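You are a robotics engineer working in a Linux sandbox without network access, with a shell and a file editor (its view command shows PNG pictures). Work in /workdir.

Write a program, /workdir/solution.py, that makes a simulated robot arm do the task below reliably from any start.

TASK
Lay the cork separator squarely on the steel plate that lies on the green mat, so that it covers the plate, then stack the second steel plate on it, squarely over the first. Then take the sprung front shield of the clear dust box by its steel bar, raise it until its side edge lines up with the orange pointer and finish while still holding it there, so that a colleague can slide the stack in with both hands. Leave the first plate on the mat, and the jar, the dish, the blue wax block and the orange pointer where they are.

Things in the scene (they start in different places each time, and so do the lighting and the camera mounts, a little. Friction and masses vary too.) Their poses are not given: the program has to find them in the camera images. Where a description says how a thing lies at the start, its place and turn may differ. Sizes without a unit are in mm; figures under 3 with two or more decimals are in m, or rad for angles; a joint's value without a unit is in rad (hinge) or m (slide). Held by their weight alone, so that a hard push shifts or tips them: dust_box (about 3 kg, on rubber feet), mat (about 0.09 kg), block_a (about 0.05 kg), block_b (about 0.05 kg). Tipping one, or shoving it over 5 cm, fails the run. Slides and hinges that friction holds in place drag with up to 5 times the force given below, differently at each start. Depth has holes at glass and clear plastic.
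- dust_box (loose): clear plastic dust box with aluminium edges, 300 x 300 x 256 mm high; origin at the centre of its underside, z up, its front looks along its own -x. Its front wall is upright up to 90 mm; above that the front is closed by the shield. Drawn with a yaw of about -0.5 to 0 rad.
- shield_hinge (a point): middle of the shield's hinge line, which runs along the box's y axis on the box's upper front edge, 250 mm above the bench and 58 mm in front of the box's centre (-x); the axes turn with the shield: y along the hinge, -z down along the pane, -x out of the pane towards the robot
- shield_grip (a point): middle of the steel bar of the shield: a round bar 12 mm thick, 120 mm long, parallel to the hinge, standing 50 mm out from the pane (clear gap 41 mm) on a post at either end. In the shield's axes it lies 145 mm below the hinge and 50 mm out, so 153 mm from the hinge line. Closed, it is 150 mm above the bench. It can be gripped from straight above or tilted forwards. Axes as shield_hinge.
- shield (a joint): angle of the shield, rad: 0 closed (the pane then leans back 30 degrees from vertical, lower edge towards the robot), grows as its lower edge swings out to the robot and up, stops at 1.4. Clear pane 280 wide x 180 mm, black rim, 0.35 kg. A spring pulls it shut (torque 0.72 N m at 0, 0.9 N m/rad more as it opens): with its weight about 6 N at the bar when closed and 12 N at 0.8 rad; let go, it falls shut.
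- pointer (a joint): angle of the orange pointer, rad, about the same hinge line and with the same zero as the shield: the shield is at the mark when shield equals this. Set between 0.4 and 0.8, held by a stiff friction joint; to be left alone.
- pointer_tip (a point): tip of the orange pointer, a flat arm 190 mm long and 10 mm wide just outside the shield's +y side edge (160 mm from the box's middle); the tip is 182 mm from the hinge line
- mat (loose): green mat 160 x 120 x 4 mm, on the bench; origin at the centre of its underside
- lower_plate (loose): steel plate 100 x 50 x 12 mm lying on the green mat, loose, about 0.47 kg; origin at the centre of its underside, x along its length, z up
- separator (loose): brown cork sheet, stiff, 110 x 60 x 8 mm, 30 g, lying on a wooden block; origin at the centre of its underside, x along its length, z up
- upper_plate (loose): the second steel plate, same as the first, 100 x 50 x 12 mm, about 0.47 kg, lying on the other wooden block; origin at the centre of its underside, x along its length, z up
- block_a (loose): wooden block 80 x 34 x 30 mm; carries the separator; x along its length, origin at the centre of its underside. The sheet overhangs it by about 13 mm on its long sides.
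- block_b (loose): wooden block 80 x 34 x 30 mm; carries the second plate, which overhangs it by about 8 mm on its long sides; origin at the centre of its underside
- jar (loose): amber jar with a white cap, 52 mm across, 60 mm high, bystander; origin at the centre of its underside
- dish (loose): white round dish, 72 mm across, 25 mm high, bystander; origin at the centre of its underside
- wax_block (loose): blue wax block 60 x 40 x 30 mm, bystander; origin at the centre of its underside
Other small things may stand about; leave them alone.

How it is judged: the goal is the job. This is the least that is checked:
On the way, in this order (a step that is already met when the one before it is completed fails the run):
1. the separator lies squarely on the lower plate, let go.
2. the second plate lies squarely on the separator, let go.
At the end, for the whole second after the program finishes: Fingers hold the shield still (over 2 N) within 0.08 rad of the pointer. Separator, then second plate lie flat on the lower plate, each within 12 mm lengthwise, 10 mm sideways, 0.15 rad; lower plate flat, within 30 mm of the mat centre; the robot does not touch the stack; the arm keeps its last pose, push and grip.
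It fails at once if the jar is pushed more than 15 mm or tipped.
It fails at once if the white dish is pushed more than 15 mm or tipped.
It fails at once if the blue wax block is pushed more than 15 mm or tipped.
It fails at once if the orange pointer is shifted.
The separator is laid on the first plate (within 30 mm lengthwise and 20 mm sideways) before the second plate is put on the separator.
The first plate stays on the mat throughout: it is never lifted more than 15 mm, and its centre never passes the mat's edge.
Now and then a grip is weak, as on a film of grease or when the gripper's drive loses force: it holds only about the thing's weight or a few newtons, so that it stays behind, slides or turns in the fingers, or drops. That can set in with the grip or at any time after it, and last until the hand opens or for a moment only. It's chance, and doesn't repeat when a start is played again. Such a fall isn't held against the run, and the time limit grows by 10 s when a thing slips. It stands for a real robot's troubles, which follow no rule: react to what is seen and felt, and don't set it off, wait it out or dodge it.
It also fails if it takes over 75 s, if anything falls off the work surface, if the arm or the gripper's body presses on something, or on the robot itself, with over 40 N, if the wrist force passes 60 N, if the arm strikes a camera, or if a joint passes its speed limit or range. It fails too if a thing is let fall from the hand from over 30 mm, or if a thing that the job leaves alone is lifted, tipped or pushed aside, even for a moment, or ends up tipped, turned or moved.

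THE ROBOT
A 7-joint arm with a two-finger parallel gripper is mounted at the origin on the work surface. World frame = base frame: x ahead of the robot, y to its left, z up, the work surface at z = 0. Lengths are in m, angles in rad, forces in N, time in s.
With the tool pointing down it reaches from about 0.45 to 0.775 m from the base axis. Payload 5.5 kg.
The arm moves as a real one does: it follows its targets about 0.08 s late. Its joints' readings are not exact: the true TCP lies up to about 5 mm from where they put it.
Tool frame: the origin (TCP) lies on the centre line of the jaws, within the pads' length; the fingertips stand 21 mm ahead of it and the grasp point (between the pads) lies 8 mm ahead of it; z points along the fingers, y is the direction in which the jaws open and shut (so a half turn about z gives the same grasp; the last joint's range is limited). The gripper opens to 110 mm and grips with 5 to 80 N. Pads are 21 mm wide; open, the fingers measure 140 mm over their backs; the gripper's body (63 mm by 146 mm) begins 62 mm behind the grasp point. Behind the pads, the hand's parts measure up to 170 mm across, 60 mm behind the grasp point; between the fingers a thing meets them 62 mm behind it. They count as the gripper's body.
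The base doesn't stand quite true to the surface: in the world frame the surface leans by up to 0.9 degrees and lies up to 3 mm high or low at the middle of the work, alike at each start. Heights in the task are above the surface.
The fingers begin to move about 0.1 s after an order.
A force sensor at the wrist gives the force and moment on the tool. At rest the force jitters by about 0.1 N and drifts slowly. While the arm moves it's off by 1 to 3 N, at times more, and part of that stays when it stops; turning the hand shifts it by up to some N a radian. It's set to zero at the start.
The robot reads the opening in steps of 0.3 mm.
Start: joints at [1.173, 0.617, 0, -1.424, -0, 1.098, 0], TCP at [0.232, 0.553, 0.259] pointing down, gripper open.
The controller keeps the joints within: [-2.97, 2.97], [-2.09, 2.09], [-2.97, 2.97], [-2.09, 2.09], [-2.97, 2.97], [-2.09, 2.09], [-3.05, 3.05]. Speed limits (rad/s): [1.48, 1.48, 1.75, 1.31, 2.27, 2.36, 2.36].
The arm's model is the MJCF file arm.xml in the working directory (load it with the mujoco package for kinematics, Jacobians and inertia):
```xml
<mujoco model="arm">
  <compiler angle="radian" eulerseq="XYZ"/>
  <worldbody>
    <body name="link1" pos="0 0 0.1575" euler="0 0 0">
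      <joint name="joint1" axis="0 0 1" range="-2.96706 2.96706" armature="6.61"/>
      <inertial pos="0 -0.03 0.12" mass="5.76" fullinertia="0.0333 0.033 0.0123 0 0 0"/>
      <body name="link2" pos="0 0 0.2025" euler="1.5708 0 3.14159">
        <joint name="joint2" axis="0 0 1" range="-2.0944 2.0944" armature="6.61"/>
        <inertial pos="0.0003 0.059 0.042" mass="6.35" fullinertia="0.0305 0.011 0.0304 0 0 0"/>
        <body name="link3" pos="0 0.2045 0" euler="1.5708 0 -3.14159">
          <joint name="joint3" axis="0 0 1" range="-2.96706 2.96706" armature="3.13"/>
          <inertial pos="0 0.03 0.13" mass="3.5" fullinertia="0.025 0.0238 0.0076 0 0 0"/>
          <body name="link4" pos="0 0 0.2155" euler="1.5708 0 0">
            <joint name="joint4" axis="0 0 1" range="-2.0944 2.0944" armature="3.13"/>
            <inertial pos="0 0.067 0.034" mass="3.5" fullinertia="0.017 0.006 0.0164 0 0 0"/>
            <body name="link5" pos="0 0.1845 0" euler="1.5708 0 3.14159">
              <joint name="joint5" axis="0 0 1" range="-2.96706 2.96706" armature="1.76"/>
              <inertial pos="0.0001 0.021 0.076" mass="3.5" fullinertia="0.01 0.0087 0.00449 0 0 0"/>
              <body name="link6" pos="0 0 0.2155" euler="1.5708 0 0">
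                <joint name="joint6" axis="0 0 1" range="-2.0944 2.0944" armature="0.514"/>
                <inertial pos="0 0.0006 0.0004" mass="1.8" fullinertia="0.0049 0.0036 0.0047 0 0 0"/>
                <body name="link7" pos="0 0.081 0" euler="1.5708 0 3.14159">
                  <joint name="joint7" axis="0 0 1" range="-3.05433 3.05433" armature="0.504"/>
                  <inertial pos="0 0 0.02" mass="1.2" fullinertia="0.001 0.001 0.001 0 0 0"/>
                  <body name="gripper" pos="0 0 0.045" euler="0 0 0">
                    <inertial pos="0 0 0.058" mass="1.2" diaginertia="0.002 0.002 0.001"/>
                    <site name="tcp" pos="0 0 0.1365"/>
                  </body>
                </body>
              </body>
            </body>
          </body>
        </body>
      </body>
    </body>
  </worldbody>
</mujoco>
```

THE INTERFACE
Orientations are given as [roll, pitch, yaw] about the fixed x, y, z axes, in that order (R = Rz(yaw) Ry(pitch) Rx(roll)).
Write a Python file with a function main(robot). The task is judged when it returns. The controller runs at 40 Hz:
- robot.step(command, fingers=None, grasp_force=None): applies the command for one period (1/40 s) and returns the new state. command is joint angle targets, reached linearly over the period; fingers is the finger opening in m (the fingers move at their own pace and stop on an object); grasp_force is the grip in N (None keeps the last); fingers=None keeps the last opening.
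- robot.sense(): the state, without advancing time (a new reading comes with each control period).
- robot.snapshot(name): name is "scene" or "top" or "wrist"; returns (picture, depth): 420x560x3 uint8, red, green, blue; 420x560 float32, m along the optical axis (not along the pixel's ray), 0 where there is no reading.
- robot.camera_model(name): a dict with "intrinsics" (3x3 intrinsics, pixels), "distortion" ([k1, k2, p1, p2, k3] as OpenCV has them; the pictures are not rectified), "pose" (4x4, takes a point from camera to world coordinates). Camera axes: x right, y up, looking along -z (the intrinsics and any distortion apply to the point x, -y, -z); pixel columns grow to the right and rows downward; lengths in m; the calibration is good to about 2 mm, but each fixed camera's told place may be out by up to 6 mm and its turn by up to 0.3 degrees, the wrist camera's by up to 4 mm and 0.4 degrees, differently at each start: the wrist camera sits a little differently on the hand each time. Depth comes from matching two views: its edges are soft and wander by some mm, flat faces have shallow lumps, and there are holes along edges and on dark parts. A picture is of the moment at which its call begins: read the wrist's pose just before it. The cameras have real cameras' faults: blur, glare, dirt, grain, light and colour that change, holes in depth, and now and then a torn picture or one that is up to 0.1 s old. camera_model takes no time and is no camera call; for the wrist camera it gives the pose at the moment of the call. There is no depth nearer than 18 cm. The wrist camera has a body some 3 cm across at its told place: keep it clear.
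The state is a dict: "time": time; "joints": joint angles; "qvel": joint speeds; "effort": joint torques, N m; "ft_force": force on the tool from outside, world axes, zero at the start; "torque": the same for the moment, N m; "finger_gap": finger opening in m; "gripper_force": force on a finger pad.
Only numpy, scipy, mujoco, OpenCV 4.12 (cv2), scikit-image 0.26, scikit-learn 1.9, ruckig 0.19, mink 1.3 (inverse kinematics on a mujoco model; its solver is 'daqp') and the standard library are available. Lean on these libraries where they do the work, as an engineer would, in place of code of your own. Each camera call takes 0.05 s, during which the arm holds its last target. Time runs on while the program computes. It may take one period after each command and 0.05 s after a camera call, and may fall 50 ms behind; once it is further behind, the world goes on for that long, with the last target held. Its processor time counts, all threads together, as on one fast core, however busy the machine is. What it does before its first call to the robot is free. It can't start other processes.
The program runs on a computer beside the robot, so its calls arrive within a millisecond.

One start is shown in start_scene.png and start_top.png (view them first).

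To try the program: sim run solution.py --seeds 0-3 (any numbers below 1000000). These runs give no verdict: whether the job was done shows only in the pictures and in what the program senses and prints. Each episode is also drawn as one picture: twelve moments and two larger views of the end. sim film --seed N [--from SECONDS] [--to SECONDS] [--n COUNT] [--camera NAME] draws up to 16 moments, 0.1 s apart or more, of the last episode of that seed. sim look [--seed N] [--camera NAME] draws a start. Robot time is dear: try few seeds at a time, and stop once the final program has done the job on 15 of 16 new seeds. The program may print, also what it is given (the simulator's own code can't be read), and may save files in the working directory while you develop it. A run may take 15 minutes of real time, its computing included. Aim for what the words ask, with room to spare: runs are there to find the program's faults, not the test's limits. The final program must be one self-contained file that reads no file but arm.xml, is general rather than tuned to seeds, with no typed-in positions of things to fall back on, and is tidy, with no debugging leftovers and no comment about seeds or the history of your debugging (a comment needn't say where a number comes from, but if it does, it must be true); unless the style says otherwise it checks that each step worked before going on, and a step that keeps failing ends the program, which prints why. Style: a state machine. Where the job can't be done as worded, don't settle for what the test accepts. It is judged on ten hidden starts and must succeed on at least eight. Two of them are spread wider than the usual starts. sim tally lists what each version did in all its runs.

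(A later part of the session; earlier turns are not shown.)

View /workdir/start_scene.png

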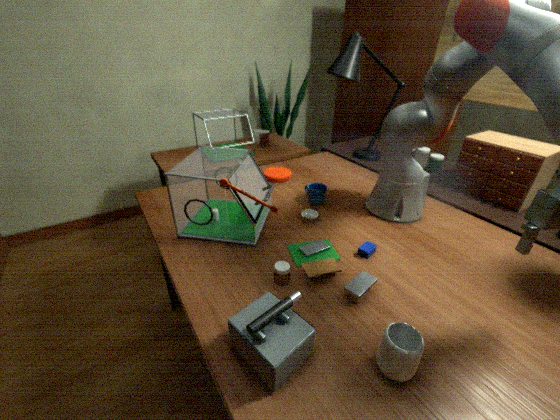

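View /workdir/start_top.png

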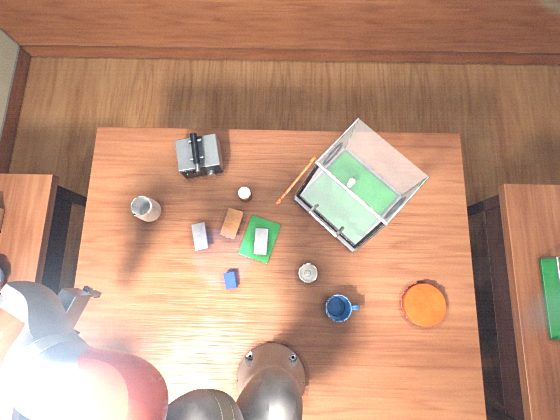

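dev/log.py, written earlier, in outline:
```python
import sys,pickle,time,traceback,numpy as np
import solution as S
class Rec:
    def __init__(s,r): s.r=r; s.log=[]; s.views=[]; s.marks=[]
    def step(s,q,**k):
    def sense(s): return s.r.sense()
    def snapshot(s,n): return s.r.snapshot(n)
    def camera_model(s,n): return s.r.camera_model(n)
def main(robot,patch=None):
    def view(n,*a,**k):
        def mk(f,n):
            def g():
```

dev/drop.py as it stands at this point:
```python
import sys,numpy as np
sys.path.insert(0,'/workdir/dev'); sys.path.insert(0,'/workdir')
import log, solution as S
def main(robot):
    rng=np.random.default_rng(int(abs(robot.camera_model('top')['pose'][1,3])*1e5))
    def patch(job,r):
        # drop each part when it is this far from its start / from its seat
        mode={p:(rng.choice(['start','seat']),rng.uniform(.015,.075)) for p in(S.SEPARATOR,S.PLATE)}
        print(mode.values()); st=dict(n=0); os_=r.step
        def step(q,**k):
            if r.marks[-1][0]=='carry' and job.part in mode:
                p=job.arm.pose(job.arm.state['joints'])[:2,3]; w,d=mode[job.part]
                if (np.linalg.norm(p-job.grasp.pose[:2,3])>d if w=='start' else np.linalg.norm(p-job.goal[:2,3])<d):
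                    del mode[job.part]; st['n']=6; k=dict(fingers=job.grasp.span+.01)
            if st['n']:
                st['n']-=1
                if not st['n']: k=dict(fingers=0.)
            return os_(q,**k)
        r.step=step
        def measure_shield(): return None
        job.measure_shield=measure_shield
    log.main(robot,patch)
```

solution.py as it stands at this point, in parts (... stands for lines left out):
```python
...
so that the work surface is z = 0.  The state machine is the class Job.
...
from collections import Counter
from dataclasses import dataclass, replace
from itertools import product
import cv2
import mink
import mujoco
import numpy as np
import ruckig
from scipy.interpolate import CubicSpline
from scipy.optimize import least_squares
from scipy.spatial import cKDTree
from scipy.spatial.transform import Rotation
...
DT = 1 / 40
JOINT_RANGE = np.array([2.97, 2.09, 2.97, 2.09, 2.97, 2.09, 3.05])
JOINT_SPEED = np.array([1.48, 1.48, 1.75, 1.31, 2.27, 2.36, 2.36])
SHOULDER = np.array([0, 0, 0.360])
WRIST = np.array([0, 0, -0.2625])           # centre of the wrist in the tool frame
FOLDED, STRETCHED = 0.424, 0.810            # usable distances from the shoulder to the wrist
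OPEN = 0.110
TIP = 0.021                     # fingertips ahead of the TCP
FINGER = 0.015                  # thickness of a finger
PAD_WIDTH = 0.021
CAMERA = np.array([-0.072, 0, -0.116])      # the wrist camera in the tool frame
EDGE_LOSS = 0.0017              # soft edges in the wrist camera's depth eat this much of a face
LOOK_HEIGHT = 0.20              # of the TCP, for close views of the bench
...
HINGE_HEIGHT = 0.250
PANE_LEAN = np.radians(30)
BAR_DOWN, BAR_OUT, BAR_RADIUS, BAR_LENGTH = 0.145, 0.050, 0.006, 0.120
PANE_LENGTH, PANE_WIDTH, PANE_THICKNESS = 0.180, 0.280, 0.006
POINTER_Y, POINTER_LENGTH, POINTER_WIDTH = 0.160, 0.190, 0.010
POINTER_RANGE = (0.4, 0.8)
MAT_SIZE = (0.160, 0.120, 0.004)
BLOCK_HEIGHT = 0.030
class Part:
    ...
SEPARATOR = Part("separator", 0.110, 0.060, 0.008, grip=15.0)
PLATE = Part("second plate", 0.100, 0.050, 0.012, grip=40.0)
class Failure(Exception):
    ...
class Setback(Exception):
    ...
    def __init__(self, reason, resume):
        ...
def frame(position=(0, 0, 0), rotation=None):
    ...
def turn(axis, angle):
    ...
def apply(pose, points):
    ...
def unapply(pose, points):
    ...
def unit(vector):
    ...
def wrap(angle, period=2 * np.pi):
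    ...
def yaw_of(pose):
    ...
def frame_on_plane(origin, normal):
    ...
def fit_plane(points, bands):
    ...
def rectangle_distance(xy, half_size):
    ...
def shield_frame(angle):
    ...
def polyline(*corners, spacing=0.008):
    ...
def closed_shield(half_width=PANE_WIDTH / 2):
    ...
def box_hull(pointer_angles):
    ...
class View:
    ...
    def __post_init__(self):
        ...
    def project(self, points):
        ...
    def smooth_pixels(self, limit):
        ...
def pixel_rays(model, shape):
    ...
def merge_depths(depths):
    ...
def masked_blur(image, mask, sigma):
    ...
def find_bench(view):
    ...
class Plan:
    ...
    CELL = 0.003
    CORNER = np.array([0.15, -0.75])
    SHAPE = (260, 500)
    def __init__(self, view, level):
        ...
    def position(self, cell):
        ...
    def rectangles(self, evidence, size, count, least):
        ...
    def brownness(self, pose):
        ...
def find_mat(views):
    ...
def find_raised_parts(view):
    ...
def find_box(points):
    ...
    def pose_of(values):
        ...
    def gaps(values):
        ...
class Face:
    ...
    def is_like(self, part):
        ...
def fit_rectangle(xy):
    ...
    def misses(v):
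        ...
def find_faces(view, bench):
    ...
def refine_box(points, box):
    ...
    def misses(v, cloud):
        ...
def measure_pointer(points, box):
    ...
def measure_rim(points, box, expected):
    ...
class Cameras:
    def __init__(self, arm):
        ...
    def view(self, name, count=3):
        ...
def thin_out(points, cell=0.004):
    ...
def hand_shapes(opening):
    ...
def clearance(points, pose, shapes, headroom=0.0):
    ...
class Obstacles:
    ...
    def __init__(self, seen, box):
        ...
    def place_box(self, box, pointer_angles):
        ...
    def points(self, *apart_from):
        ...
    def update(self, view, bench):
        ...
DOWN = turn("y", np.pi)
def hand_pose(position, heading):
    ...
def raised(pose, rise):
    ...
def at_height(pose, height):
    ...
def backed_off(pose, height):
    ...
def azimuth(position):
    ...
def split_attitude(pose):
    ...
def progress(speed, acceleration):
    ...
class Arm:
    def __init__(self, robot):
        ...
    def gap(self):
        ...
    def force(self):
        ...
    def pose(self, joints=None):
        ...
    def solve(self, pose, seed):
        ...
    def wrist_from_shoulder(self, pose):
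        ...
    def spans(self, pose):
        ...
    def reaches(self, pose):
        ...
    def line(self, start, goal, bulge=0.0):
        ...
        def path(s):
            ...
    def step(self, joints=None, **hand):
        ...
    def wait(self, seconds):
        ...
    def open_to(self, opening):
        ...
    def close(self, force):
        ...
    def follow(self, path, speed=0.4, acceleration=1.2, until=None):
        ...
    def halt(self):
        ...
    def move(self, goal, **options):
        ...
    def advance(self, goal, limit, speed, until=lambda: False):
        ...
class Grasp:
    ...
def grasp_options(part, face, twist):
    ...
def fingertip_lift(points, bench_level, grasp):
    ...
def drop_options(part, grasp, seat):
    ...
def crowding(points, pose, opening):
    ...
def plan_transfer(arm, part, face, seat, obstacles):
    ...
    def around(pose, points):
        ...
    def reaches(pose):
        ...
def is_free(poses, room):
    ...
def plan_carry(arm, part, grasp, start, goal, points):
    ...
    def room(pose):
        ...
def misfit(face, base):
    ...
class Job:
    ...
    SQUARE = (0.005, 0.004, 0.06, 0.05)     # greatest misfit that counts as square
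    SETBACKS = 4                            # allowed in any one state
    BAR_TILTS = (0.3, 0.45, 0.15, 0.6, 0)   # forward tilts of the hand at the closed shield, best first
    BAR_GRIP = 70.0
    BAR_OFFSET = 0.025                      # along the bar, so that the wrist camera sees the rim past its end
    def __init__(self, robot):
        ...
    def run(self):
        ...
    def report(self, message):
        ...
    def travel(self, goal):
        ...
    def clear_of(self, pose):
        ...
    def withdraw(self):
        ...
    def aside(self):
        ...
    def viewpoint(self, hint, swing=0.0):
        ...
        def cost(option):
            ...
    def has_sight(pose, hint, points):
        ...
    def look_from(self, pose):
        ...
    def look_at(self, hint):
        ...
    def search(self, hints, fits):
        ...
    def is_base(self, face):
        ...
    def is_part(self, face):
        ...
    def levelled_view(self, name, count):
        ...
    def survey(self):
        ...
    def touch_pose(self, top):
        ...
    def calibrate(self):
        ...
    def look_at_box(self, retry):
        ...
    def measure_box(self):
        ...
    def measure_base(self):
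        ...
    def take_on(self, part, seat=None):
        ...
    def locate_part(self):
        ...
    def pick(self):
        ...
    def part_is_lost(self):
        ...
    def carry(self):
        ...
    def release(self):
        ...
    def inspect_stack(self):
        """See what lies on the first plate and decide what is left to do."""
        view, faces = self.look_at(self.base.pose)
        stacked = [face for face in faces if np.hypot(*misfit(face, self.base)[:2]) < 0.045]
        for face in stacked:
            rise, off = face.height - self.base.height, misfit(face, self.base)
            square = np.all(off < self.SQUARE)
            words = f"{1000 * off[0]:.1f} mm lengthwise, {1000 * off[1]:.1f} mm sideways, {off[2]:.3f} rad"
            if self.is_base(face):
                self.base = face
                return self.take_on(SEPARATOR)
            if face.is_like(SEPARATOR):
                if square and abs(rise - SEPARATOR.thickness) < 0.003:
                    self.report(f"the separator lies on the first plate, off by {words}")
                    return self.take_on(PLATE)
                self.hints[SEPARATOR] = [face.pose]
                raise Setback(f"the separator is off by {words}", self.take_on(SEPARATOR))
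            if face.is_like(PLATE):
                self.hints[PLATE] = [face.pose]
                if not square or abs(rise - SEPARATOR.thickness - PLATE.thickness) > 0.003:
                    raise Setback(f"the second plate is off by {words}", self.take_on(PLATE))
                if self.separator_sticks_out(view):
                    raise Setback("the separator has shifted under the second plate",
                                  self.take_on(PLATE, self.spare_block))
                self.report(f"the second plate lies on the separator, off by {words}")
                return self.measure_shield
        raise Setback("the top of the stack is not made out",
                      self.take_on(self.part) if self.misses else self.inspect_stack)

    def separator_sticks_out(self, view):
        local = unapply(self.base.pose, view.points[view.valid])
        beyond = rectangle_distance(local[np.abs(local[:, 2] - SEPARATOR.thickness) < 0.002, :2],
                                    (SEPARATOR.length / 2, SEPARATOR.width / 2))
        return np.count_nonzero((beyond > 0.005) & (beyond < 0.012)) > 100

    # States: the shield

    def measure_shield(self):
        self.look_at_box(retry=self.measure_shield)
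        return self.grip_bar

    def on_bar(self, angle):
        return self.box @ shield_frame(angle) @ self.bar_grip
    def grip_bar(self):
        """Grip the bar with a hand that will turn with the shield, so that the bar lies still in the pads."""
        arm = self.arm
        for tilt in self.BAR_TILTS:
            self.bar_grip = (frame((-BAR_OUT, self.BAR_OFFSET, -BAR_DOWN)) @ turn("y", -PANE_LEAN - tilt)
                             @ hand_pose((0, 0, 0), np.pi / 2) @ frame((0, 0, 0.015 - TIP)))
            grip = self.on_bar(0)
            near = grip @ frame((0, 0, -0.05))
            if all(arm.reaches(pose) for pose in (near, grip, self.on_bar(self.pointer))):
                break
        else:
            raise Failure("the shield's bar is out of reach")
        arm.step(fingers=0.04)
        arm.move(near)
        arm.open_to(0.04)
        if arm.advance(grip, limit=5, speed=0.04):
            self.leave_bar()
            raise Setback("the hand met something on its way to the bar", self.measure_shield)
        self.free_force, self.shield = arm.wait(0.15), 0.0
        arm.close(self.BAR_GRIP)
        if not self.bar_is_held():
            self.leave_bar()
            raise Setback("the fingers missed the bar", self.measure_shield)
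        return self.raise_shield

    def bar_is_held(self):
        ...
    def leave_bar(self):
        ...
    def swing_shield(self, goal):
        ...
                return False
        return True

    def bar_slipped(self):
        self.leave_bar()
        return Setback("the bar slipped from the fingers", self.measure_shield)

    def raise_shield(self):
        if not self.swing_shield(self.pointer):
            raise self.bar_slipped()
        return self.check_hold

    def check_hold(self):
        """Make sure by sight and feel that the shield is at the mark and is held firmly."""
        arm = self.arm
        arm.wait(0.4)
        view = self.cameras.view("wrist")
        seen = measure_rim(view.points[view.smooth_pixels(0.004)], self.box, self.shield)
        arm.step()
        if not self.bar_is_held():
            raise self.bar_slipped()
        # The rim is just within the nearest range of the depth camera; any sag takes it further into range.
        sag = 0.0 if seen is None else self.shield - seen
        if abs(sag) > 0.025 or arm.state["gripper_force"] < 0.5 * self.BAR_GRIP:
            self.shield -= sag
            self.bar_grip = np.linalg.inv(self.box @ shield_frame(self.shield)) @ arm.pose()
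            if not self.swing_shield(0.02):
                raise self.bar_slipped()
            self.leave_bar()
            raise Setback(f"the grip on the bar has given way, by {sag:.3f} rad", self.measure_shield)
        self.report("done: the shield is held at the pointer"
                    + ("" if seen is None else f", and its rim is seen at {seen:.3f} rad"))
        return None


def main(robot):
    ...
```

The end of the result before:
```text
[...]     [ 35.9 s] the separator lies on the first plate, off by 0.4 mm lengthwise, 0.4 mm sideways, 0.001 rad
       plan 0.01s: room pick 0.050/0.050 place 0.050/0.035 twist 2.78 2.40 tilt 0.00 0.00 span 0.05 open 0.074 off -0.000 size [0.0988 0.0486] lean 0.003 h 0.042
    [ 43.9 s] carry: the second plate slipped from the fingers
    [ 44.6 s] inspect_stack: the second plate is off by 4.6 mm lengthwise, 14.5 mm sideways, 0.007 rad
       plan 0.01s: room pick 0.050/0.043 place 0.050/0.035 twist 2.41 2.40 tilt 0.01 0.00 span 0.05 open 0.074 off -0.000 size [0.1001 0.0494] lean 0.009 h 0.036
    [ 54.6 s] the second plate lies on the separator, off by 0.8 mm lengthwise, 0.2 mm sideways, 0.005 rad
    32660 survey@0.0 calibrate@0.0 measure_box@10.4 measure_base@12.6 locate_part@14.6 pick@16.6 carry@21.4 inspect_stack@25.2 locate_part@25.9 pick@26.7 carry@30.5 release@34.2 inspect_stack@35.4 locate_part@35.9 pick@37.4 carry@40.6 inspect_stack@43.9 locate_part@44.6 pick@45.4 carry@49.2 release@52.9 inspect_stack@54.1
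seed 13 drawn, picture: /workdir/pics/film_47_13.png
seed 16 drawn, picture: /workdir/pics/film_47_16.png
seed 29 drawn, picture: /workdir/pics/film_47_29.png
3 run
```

```bash
cd /workdir; cat > dev/bar.py <<'E'
import sys,numpy as np
sys.path.insert(0,'/workdir/dev'); sys.path.insert(0,'/workdir')
import log, solution as S
def main(robot):
    def patch(job,r):
        st=dict(n=0,tries=0,armed=True); os_=r.step
        def step(q,**k):
            if r.marks[-1][0]=='grip_bar': st['armed']=True
            if r.marks[-1][0]=='raise_shield' and st['armed'] and job.shield>.7*job.pointer and st['tries']<2:
                st['armed']=False; st['tries']+=1
                k,st['n']=(dict(fingers=.02),5) if st['tries']==1 else (dict(grasp_force=5.),400)
            if st['n']:
                st['n']-=1
                if not st['n']: k=dict(fingers=0.,grasp_force=70.)
            if r.marks[-1][0]=='measure_shield': st['n']=0
            return os_(q,**k)
        r.step=step
        def measure_base(): return job.grip_bar
        job.measure_base=measure_base
    log.main(robot,patch)
E
sim run dev/bar.py --seeds 10,29
```

```text
seed 10: ran (38.89 s, 0.54 s of it while the program computed)
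  peaks (forces smoothed over 0.04 s; joint_speed as a share of its limit): {'wrist_N': 17.59, 'joint_speed': 0.8}
  printed:
    [  9.8 s] wrist camera corrected by [2.3 0.3 1.9] mm
    [ 11.7 s] the pointer stands at 0.587 rad
    [ 18.4 s] raise_shield: the bar slipped from the fingers
    [ 19.3 s] the pointer stands at 0.594 rad
    [ 29.7 s] check_hold: the grip on the bar has given way, by 0.013 rad
    [ 31.1 s] the pointer stands at 0.591 rad
    [ 37.5 s] done: the shield is held at the pointer, and its rim is seen at 0.593 rad
    35252 survey@0.0 calibrate@0.0 measure_box@9.8 grip_bar@11.7 raise_shield@15.3 measure_shield@18.4 grip_bar@19.3 raise_shield@22.9 check_hold@25.2 measure_shield@29.7 grip_bar@31.1 raise_shield@34.7 check_hold@37.0
seed 29: ran (37.63 s, 0.53 s of it while the program computed)
  peaks (forces smoothed over 0.04 s; joint_speed as a share of its limit): {'wrist_N': 18.65, 'joint_speed': 0.79}
  printed:
    [ 10.5 s] wrist camera corrected by [-0.8  1.1 -2. ] mm
    [ 12.5 s] the pointer stands at 0.448 rad
    [ 18.7 s] raise_shield: the bar slipped from the fingers
    [ 19.7 s] the pointer stands at 0.453 rad
    [ 29.2 s] check_hold: the grip on the bar has given way, by 0.000 rad
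    [ 30.4 s] the pointer stands at 0.455 rad
    [ 36.3 s] done: the shield is held at the pointer, and its rim is seen at 0.463 rad
    35160 survey@0.0 calibrate@0.0 measure_box@10.5 grip_bar@12.5 raise_shield@15.8 measure_shield@18.7 grip_bar@19.7 raise_shield@23.1 check_hold@25.0 measure_shield@29.2 grip_bar@30.4 raise_shield@33.8 check_hold@35.7
seed 10 drawn, picture: /workdir/pics/film_49_10.png
seed 29 drawn, picture: /workdir/pics/film_49_29.png
2 run
```

```bash
cd /workdir; python - <<'E'
s=open('solution.py').read()
i=s.index("        if abs(sag) > 0.025 or");j=s.index('        self.report("done')
s=s[:i]+'''        firm = arm.state["gripper_force"] > 0.5 * self.BAR_GRIP
        if abs(sag) > 0.02 or not firm:
            self.shield -= sag
            self.bar_grip = np.linalg.inv(self.box @ shield_frame(self.shield)) @ arm.pose()
            if firm and abs(sag) < 0.045:
                raise Setback(f"the shield is {sag:.3f} rad below the pointer", self.raise_shield)
            if not self.swing_shield(0.02):
                raise self.bar_slipped()
            self.leave_bar()
            raise Setback("the grip on the bar has given way", self.measure_shield)
'''+s[j:]
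open('solution.py','w').write(s)
E
sed -n '1,200p' solution.py; echo ......; sed -n '/# Getting about/,$p' solution.py; awk 'length>120' solution.py
```

```text
"""Stack a cork separator and a steel plate on the plate on the mat, then hold
the dust box's shield open at the orange pointer.

The top camera gives a rough layout and a map of obstacles; the wrist camera
measures each thing from close by; the wrist force sensor finds contacts and
slips.  All poses are 4x4 matrices in the bench frame: the base frame, levelled
so that the work surface is z = 0.  The state machine is the class Job.
"""
from collections import Counter
from dataclasses import dataclass, replace
from itertools import product

import cv2
import mink
import mujoco
import numpy as np
import ruckig
from scipy.interpolate import CubicSpline
from scipy.optimize import least_squares
from scipy.spatial import cKDTree
from scipy.spatial.transform import Rotation

# Robot
DT = 1 / 40
JOINT_RANGE = np.array([2.97, 2.09, 2.97, 2.09, 2.97, 2.09, 3.05])
JOINT_SPEED = np.array([1.48, 1.48, 1.75, 1.31, 2.27, 2.36, 2.36])
SHOULDER = np.array([0, 0, 0.360])
WRIST = np.array([0, 0, -0.2625])           # centre of the wrist in the tool frame
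FOLDED, STRETCHED = 0.424, 0.810            # usable distances from the shoulder to the wrist
OPEN = 0.110
TIP = 0.021                     # fingertips ahead of the TCP
FINGER = 0.015                  # thickness of a finger
PAD_WIDTH = 0.021
CAMERA = np.array([-0.072, 0, -0.116])      # the wrist camera in the tool frame
EDGE_LOSS = 0.0017              # soft edges in the wrist camera's depth eat this much of a face
LOOK_HEIGHT = 0.20              # of the TCP, for close views of the bench

# Dust box.  Its frame has the origin on the middle of the hinge line.
HINGE_HEIGHT = 0.250
PANE_LEAN = np.radians(30)
BAR_DOWN, BAR_OUT, BAR_RADIUS, BAR_LENGTH = 0.145, 0.050, 0.006, 0.120
PANE_LENGTH, PANE_WIDTH, PANE_THICKNESS = 0.180, 0.280, 0.006
POINTER_Y, POINTER_LENGTH, POINTER_WIDTH = 0.160, 0.190, 0.010
POINTER_RANGE = (0.4, 0.8)

MAT_SIZE = (0.160, 0.120, 0.004)
BLOCK_HEIGHT = 0.030


@dataclass(frozen=True)
class Part:
    name: str
    length: float
    width: float
    thickness: float
    grip: float


SEPARATOR = Part("separator", 0.110, 0.060, 0.008, grip=15.0)
PLATE = Part("second plate", 0.100, 0.050, 0.012, grip=40.0)


class Failure(Exception):
    """The job cannot go on."""


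class Setback(Exception):
    """A step did not work; the job goes on from the state `resume`."""

    def __init__(self, reason, resume):
        super().__init__(reason)
        self.resume = resume


# ---------------------------------------------------------------- geometry

def frame(position=(0, 0, 0), rotation=None):
    pose = np.eye(4)
    pose[:3, 3] = position
    if rotation is not None:
        pose[:3, :3] = rotation
    return pose


def turn(axis, angle):
    return frame(rotation=Rotation.from_euler(axis, angle).as_matrix())


def apply(pose, points):
    return points @ pose[:3, :3].T + pose[:3, 3]


def unapply(pose, points):
    return (points - pose[:3, 3]) @ pose[:3, :3]


def unit(vector):
    return vector / np.linalg.norm(vector)


def wrap(angle, period=2 * np.pi):
    return (angle + period / 2) % period - period / 2


def yaw_of(pose):
    return np.arctan2(pose[1, 0], pose[0, 0])


def frame_on_plane(origin, normal):
    y_axis = unit(np.cross(normal, [1.0, 0, 0]))
    return frame(origin, np.column_stack([np.cross(y_axis, normal), y_axis, normal]))


def fit_plane(points, bands):
    """Frame on the plane z(x, y), refitted to the points within each band in turn."""
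    design = np.column_stack([points[:, :2], np.ones(len(points))])
    plane = np.array([0, 0, np.median(points[:, 2])])
    for band in bands:
        near = np.abs(design @ plane - points[:, 2]) < band
        plane = np.linalg.lstsq(design[near], points[near, 2], rcond=None)[0]
    return frame_on_plane((0, 0, plane[2]), unit(np.array([-plane[0], -plane[1], 1])))


def rectangle_distance(xy, half_size):
    """Signed distance of points from a centred rectangle, negative inside."""
    over = np.abs(xy) - half_size
    return np.linalg.norm(np.maximum(over, 0), axis=-1) + np.minimum(over.max(axis=-1), 0)


def shield_frame(angle):
    """The shield's axes in the box frame."""
    return turn("y", PANE_LEAN + angle)


def polyline(*corners, spacing=0.008):
    return np.vstack([np.linspace(a, b, int(np.linalg.norm(np.subtract(b, a)) / spacing) + 2)
                      for a, b in zip(corners, corners[1:])])


def closed_shield(half_width=PANE_WIDTH / 2):
    """Points on the hinge rail, the rim and the bar, in the box frame."""
    rim = polyline((0, half_width, 0), (0, -half_width, 0), (0, -half_width, -PANE_LENGTH),
                   (0, half_width, -PANE_LENGTH), (0, half_width, 0))
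    bar = polyline((-BAR_OUT, -BAR_LENGTH / 2, -BAR_DOWN), (-BAR_OUT, BAR_LENGTH / 2, -BAR_DOWN))
    return apply(shield_frame(0), np.vstack([rim, bar]))


def box_hull(pointer_angles):
    """Points on the box's outer edges and on the pointer at each of some angles, in the box frame."""
    top = polyline((0, 0.15, 0.006), (0.208, 0.15, 0.006), (0.208, -0.15, 0.006), (0, -0.15, 0.006))
    pointer = polyline(*[(-POINTER_WIDTH / 2, POINTER_Y + y, z) for y, z in
                         ((0.006, 0), (0.006, -POINTER_LENGTH), (-0.006, -POINTER_LENGTH), (-0.006, 0))])
    return np.vstack([top, closed_shield(0.15)] + [apply(shield_frame(a), pointer) for a in pointer_angles])


# -------------------------------------------------------------- perception

@dataclass
class View:
    """Pictures of one camera at rest, merged, with a point for each pixel (NaN in holes)."""
    picture: np.ndarray
    depth: np.ndarray
    rays: np.ndarray
    intrinsics: np.ndarray
    camera: np.ndarray

    def __post_init__(self):
        self.valid = self.depth > 0
        self.points = apply(self.camera.astype(np.float32),
                            self.rays * np.where(self.valid, self.depth, np.nan)[..., None])

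    def project(self, points):
        """Pixel (column, row) and depth of points; the lenses' slight distortion is left out."""
        seen = unapply(self.camera, points) * [1, -1, -1]
        depth = np.maximum(seen[..., 2:], 1e-3)
        return (seen / depth) @ self.intrinsics[:2].T, depth[..., 0]

    def smooth_pixels(self, limit):
        """Pixels clear of jumps in depth, where false points hang between two surfaces."""
        kernel = np.ones((3, 3), np.uint8)
        far = cv2.dilate(self.depth, kernel)
        near = cv2.erode(np.where(self.valid, self.depth, np.float32(9)), kernel)
        return self.valid & (far - near < limit)


def pixel_rays(model, shape):
    rows, cols = np.indices(shape, dtype=np.float32)
    pixels = np.stack([cols, rows], axis=-1).reshape(-1, 1, 2)
    xy = cv2.undistortPoints(pixels, model["intrinsics"], model["distortion"]).reshape(*shape, 2)
    return np.dstack([xy[..., 0], -xy[..., 1], -np.ones(shape, np.float32)])


def merge_depths(depths):
    """Median of each pixel's readings; 0 where there is none."""
    ordered = np.sort(depths, axis=0)
    middle = len(depths) - 1 - np.count_nonzero(ordered, axis=0) // 2
    return np.take_along_axis(ordered, middle[None], axis=0)[0]


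def masked_blur(image, mask, sigma):
......
    # Getting about and looking

    def travel(self, goal):
        """Take the empty hand to a pose: straight if the way is free, else over the top."""
        start, shapes, points = self.arm.pose(), hand_shapes(OPEN), self.obstacles.points()
        lower = min(start[2, 3], goal[2, 3])
        points = points[points[:, 2] > lower - 0.08]
        crossings = [(start, goal)] + [(backed_off(start, height), backed_off(goal, height))
                                       for height in np.arange(max(start[2, 3], goal[2, 3]), 0.42, 0.035)]
        for first, second in crossings:
            path = self.arm.line(first, second)
            poses = [path(s) for s in np.linspace(0, 1, 14)]
            if all(map(self.arm.spans, poses)) and is_free(poses, lambda at: clearance(points, at, shapes, 0.02)):
                for pose in (first, second, goal):
                    if not np.allclose(pose, self.arm.pose(), atol=2e-3):
                        self.arm.move(pose)
                return
        raise Failure("there is no free way for the hand")

    def clear_of(self, pose):
        """A pose drawn back along the fingers, as far clear of the things on the bench as the arm reaches."""
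        poses = (backed_off(pose, height) for height in np.arange(LOOK_HEIGHT, pose[2, 3], -0.02))
        return next((clear for clear in poses if self.arm.reaches(clear)), pose)

    def withdraw(self):
        self.arm.move(self.clear_of(self.arm.pose()))

    def aside(self):
        """A shift of the viewpoint after a miss, so that glare and dirt fall elsewhere."""
        return (turn("z", 2.2 * self.misses) @ frame((0.025 * bool(self.misses), 0, 0)))[:3, 3]

    def viewpoint(self, hint, swing=0.0):
        """A low pose with a free view of a thing, and that pose turned by `swing` with room in between."""
        points = self.obstacles.points()
        points = points[points[:, 2] > 0.09]
        direction = azimuth(hint[:3, 3])
        twist = wrap(yaw_of(hint) - direction, np.pi)
        centre = unit(hint[:2, 3]) * np.clip(np.linalg.norm(hint[:2, 3]), 0.44, 0.73) + self.aside()[:2]
        shifts = [(0, 0)] + [0.045 * turn("z", angle)[:2, 0] for angle in np.arange(8) * np.pi / 4]
        twists = [angle for angle in twist + np.pi / 2 * np.arange(-2, 3) if abs(angle) < 2.9]
        now = split_attitude(self.arm.pose())[1]

        def cost(option):
            height, shift, angle = option
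            return (height + np.hypot(*shift) + 0.05 * abs(np.sin(angle - twist))
                    + 0.012 * abs(angle - now) + 0.006 * abs(angle))

        for height, shift, angle in sorted(product(np.arange(LOOK_HEIGHT, 0.36, 0.03), shifts, twists), key=cost):
            poses = [hand_pose((*(centre + shift), height), direction + angle - turned)
                     for turned in np.linspace(0, np.copysign(swing, angle), 8 if swing else 1)]
            if (all(self.has_sight(pose, hint, points) for pose in (poses[0], poses[-1]))
                    and all(clearance(points, pose, hand_shapes(OPEN), headroom=0.02) > 0.02 for pose in poses)
                    and self.arm.reaches(poses[0])):
                return poses[0], poses[-1]
        raise Failure("there is no pose with a free view")

    @staticmethod
    def has_sight(pose, hint, points):
        """Whether none of the points hides a part at `hint` from the wrist camera."""
        camera = apply(pose, CAMERA)
        rays = points[points[:, 2] < camera[2] - 0.02] - camera
        shadows = unapply(hint, camera + rays * (hint[2, 3] - camera[2]) / rays[:, 2:])
        return np.all(rectangle_distance(shadows[:, :2], (SEPARATOR.length / 2, SEPARATOR.width / 2)) > 0.015)

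    def look_from(self, pose):
        self.arm.step(fingers=OPEN)
        self.travel(pose)
        self.arm.open_to(OPEN)
        self.arm.wait(0.2)
        for _ in range(3):
            view = self.cameras.view("wrist")
            bench = find_bench(view)
            if bench is not None:
                return view, bench
        raise Failure("the wrist camera does not see the bench")

    def look_at(self, hint):
        view, bench = self.look_from(self.viewpoint(hint)[0])
        self.obstacles.update(view, bench)
        return view, find_faces(view, bench)

    def search(self, hints, fits):
        """The face that `fits`, measured from straight above it; None if it is at none of the hints."""
        for hint in hints:
            for last_look in (False, True):
                faces = [face for face in self.look_at(hint)[1] if fits(face)]
                if not faces:
                    break
                face = min(faces, key=lambda f: np.linalg.norm(f.pose[:2, 3] - hint[:2, 3]))
                if last_look or np.linalg.norm(face.pose[:2, 3] - hint[:2, 3]) < 0.025:
                    return face
                hint = face.pose
        return None

    def is_base(self, face):
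        return (face.is_like(PLATE) and abs(face.height - MAT_SIZE[2] - PLATE.thickness) < 0.003
                and (self.base is None or np.hypot(*misfit(face, self.base)[:2]) < 0.03))

    def is_part(self, face):
        return face.is_like(self.part) and not self.is_base(face)

    # States: finding things

    def levelled_view(self, name, count):
        """A fixed camera's view, turned so that the bench in it is z = 0, and that bench."""
        view = self.cameras.view(name, count)
        bench = find_bench(view)
        if bench is None:
            raise Setback(f"the {name} camera does not see the bench", self.survey)
        return replace(view, camera=np.linalg.inv(bench) @ view.camera), bench

    def survey(self):
        """Get the rough layout from the fixed cameras."""
        view, bench = self.levelled_view("top", count=3)
        side_view, _ = self.levelled_view("scene", count=1)
        x, y, z = view.points.transpose(2, 0, 1)
        hand = self.arm.pose()[:2, 3]
        robot = (z > 0.3) | (np.hypot(x, y) < 0.2) | ((z > 0.15) & (np.hypot(x - hand[0], y - hand[1]) < 0.13))
        things = (cv2.dilate(robot.astype(np.uint8), np.ones((11, 11), np.uint8)) == 0) & (z > 0.015)
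        things &= np.hypot(x, y) < 1.1

        self.box = find_box(view.points[things].astype(float))
        self.mats, self.hints = find_mat([view, side_view]), find_raised_parts(view)
        if self.box is None:
            raise Setback("the dust box is not seen", self.survey)
        if not self.mats:
            raise Setback("the mat is not seen", self.survey)
        if len(self.hints[PLATE]) < 2:
            raise Setback("the separator and the second plate are not both seen", self.survey)
        self.obstacles = Obstacles(view.points[things & view.smooth_pixels(0.05)].astype(float), self.box)
        # The camera's depth gives the bench's lean well, but not its height.
        self.arm.bench = raised(bench, -apply(bench, self.mats[0][:3, 3] * (1, 1, 0))[2])
        return self.calibrate

    def touch_pose(self, top):
        """The pose with the most room for touching the middle of the separator."""
        points = self.obstacles.points()
        points = points[points[:, 2] > top[2, 3] + 0.03]
        now = yaw_of(self.arm.pose() @ DOWN)
        poses = [hand_pose(top[:3, 3] + (0, 0, TIP), now + angle) for angle in (0, 0.5, -0.5, 1, -1, 1.5, -1.5)]
        return max((pose for pose in poses if abs(split_attitude(pose)[1]) < 2.9),
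                   key=lambda pose: min(clearance(points, pose, hand_shapes(0.01), headroom=0.01), 0.03))

    def calibrate(self):
        """Find the wrist camera's true offset by seeing the separator from two sides and touching it."""
        hints = self.hints[SEPARATOR]
        sights = []
        for pose in self.viewpoint(hints[0], swing=2.5)[::-1]:
            view, bench = self.look_from(pose)
            faces = [face for face in find_faces(view, bench) if face.is_like(SEPARATOR)]
            if not faces:
                hints.append(hints.pop(0))
                raise Setback("the separator is not where it seemed to be", self.calibrate)
            if np.linalg.norm(faces[0].pose[:2, 3] - hints[0][:2, 3]) > 0.04:
                hints.insert(0, faces[0].pose)
                raise Setback("the separator is at the edge of the view", self.calibrate)
            sights.append((pose[:2, :2], faces[0].pose[:2, 3], bench[:2, 2]))
        face = faces[0]
        (axes0, place0, lean0), (axes1, place1, lean1) = sights
        correction = axes1 @ np.linalg.inv(axes0 - axes1)
        shift, lean = correction @ (place1 - place0), lean1 + correction @ (lean1 - lean0)
        if np.linalg.norm(shift) > 0.012:
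            raise Setback("two views of the separator disagree", self.calibrate)

        xy, top = place1 + shift, face.pose[2, 3]
        touch = self.touch_pose(frame((*xy, top)) @ turn("z", yaw_of(face.pose)))
        pose = at_height(touch, pose[2, 3])
        self.arm.step(fingers=0.01, grasp_force=20.0)
        self.travel(pose)
        if self.arm.advance(raised(touch, 0.010), limit=8, speed=0.25):
            self.arm.move(pose)
            raise Setback("the hand met something above the separator", self.calibrate)
        touched = self.arm.advance(raised(touch, -0.010), limit=2.5, speed=0.006)
        felt = self.arm.pose()[2, 3] - TIP
        self.arm.move(pose)
        if not touched:
            raise Setback("the separator is not felt where it is seen", self.calibrate)

        self.cameras.wrist_shift += np.append(shift, felt - top) @ view.camera[:3, :3]
        self.arm.bench = (self.arm.bench @ frame_on_plane((*xy, felt - face.height), unit(np.append(lean, 1)))
                          @ frame((*-xy, 0)))
        hints[0] = frame((*xy, face.height)) @ turn("z", yaw_of(face.pose))
        self.spare_block = raised(hints[0], -SEPARATOR.thickness)
        self.report(f"wrist camera corrected by {np.round(1000 * self.cameras.wrist_shift, 1)} mm")
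        return self.measure_box

    def look_at_box(self, retry):
        """Measure the bar and the pointer from a pose that has both in view."""
        view, _ = self.look_from(frame(self.aside()) @ self.box @ hand_pose((-0.115, 0.07, 0.11), np.pi / 2))
        points = view.points[view.smooth_pixels(0.008)].astype(float)
        box = refine_box(points, self.box)
        if box is None:
            raise Setback("the shield's bar is not seen", retry)
        self.box, self.pointer = box, measure_pointer(points, box)
        if self.pointer is None:
            raise Setback("the pointer is not seen", retry)
        self.obstacles.place_box(box, [self.pointer])
        self.report(f"the pointer stands at {self.pointer:.3f} rad")

    def measure_box(self):
        """The pointer may hang close to the mat, so the hand has to know where it is from the first."""
        self.look_at_box(retry=self.measure_box)
        return self.measure_base

    def measure_base(self):
        self.base = self.search(self.mats, self.is_base)
        if self.base is None:
            raise Setback("the first plate is not seen on the mat", self.measure_base)
        return self.take_on(SEPARATOR)

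    def take_on(self, part, seat=None):
        """Start work on a part; its seat is its place in the stack unless another is given."""
        if seat is None:
            level = frame(self.base.pose[:3, 3]) @ turn("z", yaw_of(self.base.pose))
            seat = raised(level, SEPARATOR.thickness if part is PLATE else 0)
        self.part, self.seat = part, seat
        return self.locate_part

    def locate_part(self):
        self.face = self.search(self.hints[self.part], self.is_part)
        if self.face is None:
            raise Setback(f"the {self.part.name} is not seen", self.locate_part)
        self.hints[self.part] = [self.face.pose]
        return self.pick

    # States: stacking

    def pick(self):
        arm, part = self.arm, self.part
        plan = plan_transfer(arm, part, self.face, self.seat, self.obstacles)
        if plan is None:
            raise Setback(f"there is no room for the hand to move the {part.name}", self.locate_part)
        self.grasp, self.goal = plan
        grasp = self.grasp
        # Over the bench or another part the fingertips have little room, so they go in slowly.
        on_block = self.face.height > BLOCK_HEIGHT + 0.007 and np.linalg.norm(self.face.pose[:2, 2]) < 0.03
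        arm.step(fingers=grasp.opening)
        self.travel(self.clear_of(grasp.pose))
        if (arm.advance(grasp.pose @ frame((0, 0, -0.025)), limit=10, speed=0.3)
                or arm.advance(grasp.pose @ frame((0, 0, 0 if on_block else -0.004)), limit=4, speed=0.035)):
            self.withdraw()
            raise Setback(f"the hand met something on its way to the {part.name}", self.locate_part)
        if not on_block and arm.advance(grasp.pose, limit=2.5, speed=0.006):
            arm.move(raised(arm.pose(), 0.0006))
        if abs(arm.close(part.grip) - grasp.span) > 0.008:
            arm.open_to(grasp.opening)
            self.withdraw()
            raise Setback(f"the fingers missed the {part.name}", self.locate_part)
        return self.carry

    def part_is_lost(self):
        return self.arm.gap < self.grasp.span - 0.01

    def carry(self):
        """Carry the part over its seat and lower it until it is felt to rest there."""
        arm, part, grasp, goal = self.arm, self.part, self.grasp, self.goal
        paths = plan_carry(arm, part, grasp, arm.pose(), raised(goal, 0.002), self.obstacles.points(self.face))
        if paths is None:
            raise Failure(f"there is no free way to carry the {part.name}")
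        if not any(arm.follow(path, speed=0.25, acceleration=0.8, until=self.part_is_lost) for path in paths):
            # Slowly over the last stretch: the part may have slid down in the fingers.
            stages = ((backed_off(raised(goal, 0.002), goal[2, 3] + 0.011), 6, 0.08),
                      (raised(goal, 0.002), 3.5, 0.010), (raised(goal, -0.004), 3, 0.004))
            for pose, limit, speed in stages:
                if arm.advance(pose, limit, speed, until=self.part_is_lost):
                    break
        here = arm.pose() @ grasp.in_hand
        if self.part_is_lost():
            midway = frame((here[:3, 3] + self.face.pose[:3, 3]) / 2, here[:3, :3])
            self.hints[part] = [here, midway, self.face.pose]
            self.withdraw()
            raise Setback(f"the {part.name} slipped from the fingers", self.inspect_stack)
        self.hints[part] = [here]
        return self.release

    def release(self):
        self.arm.open_to(self.grasp.opening)
        self.withdraw()
        return self.inspect_stack

    def inspect_stack(self):
        """See what lies on the first plate and decide what is left to do."""
        view, faces = self.look_at(self.base.pose)
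        stacked = [face for face in faces if np.hypot(*misfit(face, self.base)[:2]) < 0.045]
        for face in stacked:
            rise, off = face.height - self.base.height, misfit(face, self.base)
            square = np.all(off < self.SQUARE)
            words = f"{1000 * off[0]:.1f} mm lengthwise, {1000 * off[1]:.1f} mm sideways, {off[2]:.3f} rad"
            if self.is_base(face):
                self.base = face
                return self.take_on(SEPARATOR)
            if face.is_like(SEPARATOR):
                if square and abs(rise - SEPARATOR.thickness) < 0.003:
                    self.report(f"the separator lies on the first plate, off by {words}")
                    return self.take_on(PLATE)
                self.hints[SEPARATOR] = [face.pose]
                raise Setback(f"the separator is off by {words}", self.take_on(SEPARATOR))
            if face.is_like(PLATE):
                self.hints[PLATE] = [face.pose]
                if not square or abs(rise - SEPARATOR.thickness - PLATE.thickness) > 0.003:
                    raise Setback(f"the second plate is off by {words}", self.take_on(PLATE))
                if self.separator_sticks_out(view):
                    raise Setback("the separator has shifted under the second plate",
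                                  self.take_on(PLATE, self.spare_block))
                self.report(f"the second plate lies on the separator, off by {words}")
                return self.measure_shield
        raise Setback("the top of the stack is not made out",
                      self.take_on(self.part) if self.misses else self.inspect_stack)

    def separator_sticks_out(self, view):
        local = unapply(self.base.pose, view.points[view.valid])
        beyond = rectangle_distance(local[np.abs(local[:, 2] - SEPARATOR.thickness) < 0.002, :2],
                                    (SEPARATOR.length / 2, SEPARATOR.width / 2))
        return np.count_nonzero((beyond > 0.005) & (beyond < 0.012)) > 100

    # States: the shield

    def measure_shield(self):
        self.look_at_box(retry=self.measure_shield)
        return self.grip_bar

    def on_bar(self, angle):
        return self.box @ shield_frame(angle) @ self.bar_grip

    def grip_bar(self):
        """Grip the bar with a hand that will turn with the shield, so that the bar lies still in the pads."""
        arm = self.arm
        for tilt in self.BAR_TILTS:
            self.bar_grip = (frame((-BAR_OUT, self.BAR_OFFSET, -BAR_DOWN)) @ turn("y", -PANE_LEAN - tilt)
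                             @ hand_pose((0, 0, 0), np.pi / 2) @ frame((0, 0, 0.015 - TIP)))
            grip = self.on_bar(0)
            near = grip @ frame((0, 0, -0.05))
            if all(arm.reaches(pose) for pose in (near, grip, self.on_bar(self.pointer))):
                break
        else:
            raise Failure("the shield's bar is out of reach")
        arm.step(fingers=0.04)
        arm.move(near)
        arm.open_to(0.04)
        if arm.advance(grip, limit=5, speed=0.04):
            self.leave_bar()
            raise Setback("the hand met something on its way to the bar", self.measure_shield)
        self.free_force, self.shield = arm.wait(0.15), 0.0
        arm.close(self.BAR_GRIP)
        if not self.bar_is_held():
            self.leave_bar()
            raise Setback("the fingers missed the bar", self.measure_shield)
        return self.raise_shield

    def bar_is_held(self):
        return abs(self.arm.gap - 2 * BAR_RADIUS) < 0.004

    def leave_bar(self):
        self.arm.open_to(0.04)
        self.arm.move(self.arm.pose() @ frame((0, 0, -0.05)))
        self.arm.move(at_height(self.arm.pose(), max(self.arm.pose()[2, 3], HINGE_HEIGHT + 0.06)))

    def swing_shield(self, goal):
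        """Swing the shield to an angle, yielding to pushes across the fingers.  False if the bar is lost."""
        arm, start = self.arm, self.shield
        distance = max(abs(goal - start), 0.01)
        for s in [0.0] * 4 + progress(0.4 / distance, 0.8 / distance) + [1.0] * 4:
            self.shield = start + s * (goal - start)
            push = (arm.force - self.free_force) @ self.on_bar(self.shield)[:3, 1]
            self.bar_grip = self.bar_grip @ frame((0, 3e-4 * DT * (push - np.clip(push, -6, 6)), 0))
            joints = arm.solve(self.on_bar(self.shield), arm.target)
            if joints is None:
                raise Failure("the shield's arc is out of reach")
            arm.step(joints)
            if not self.bar_is_held():
                return False
        return True

    def bar_slipped(self):
        self.leave_bar()
        return Setback("the bar slipped from the fingers", self.measure_shield)

    def raise_shield(self):
        if not self.swing_shield(self.pointer):
            raise self.bar_slipped()
        return self.check_hold

    def check_hold(self):
        """Make sure by sight and feel that the shield is at the mark and is held firmly."""
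        arm = self.arm
        arm.wait(0.4)
        view = self.cameras.view("wrist")
        seen = measure_rim(view.points[view.smooth_pixels(0.004)], self.box, self.shield)
        arm.step()
        if not self.bar_is_held():
            raise self.bar_slipped()
        # The rim is just within the nearest range of the depth camera; any sag takes it further into range.
        sag = 0.0 if seen is None else self.shield - seen
        firm = arm.state["gripper_force"] > 0.5 * self.BAR_GRIP
        if abs(sag) > 0.02 or not firm:
            self.shield -= sag
            self.bar_grip = np.linalg.inv(self.box @ shield_frame(self.shield)) @ arm.pose()
            if firm and abs(sag) < 0.045:
                raise Setback(f"the shield is {sag:.3f} rad below the pointer", self.raise_shield)
            if not self.swing_shield(0.02):
                raise self.bar_slipped()
            self.leave_bar()
            raise Setback("the grip on the bar has given way", self.measure_shield)
        self.report("done: the shield is held at the pointer"
                    + ("" if seen is None else f", and its rim is seen at {seen:.3f} rad"))
        return None


def main(robot):
    cv2.setNumThreads(1)
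    try:
        Job(robot).run()
    except Failure as failure:
        print(f"stopped: {failure}")
```

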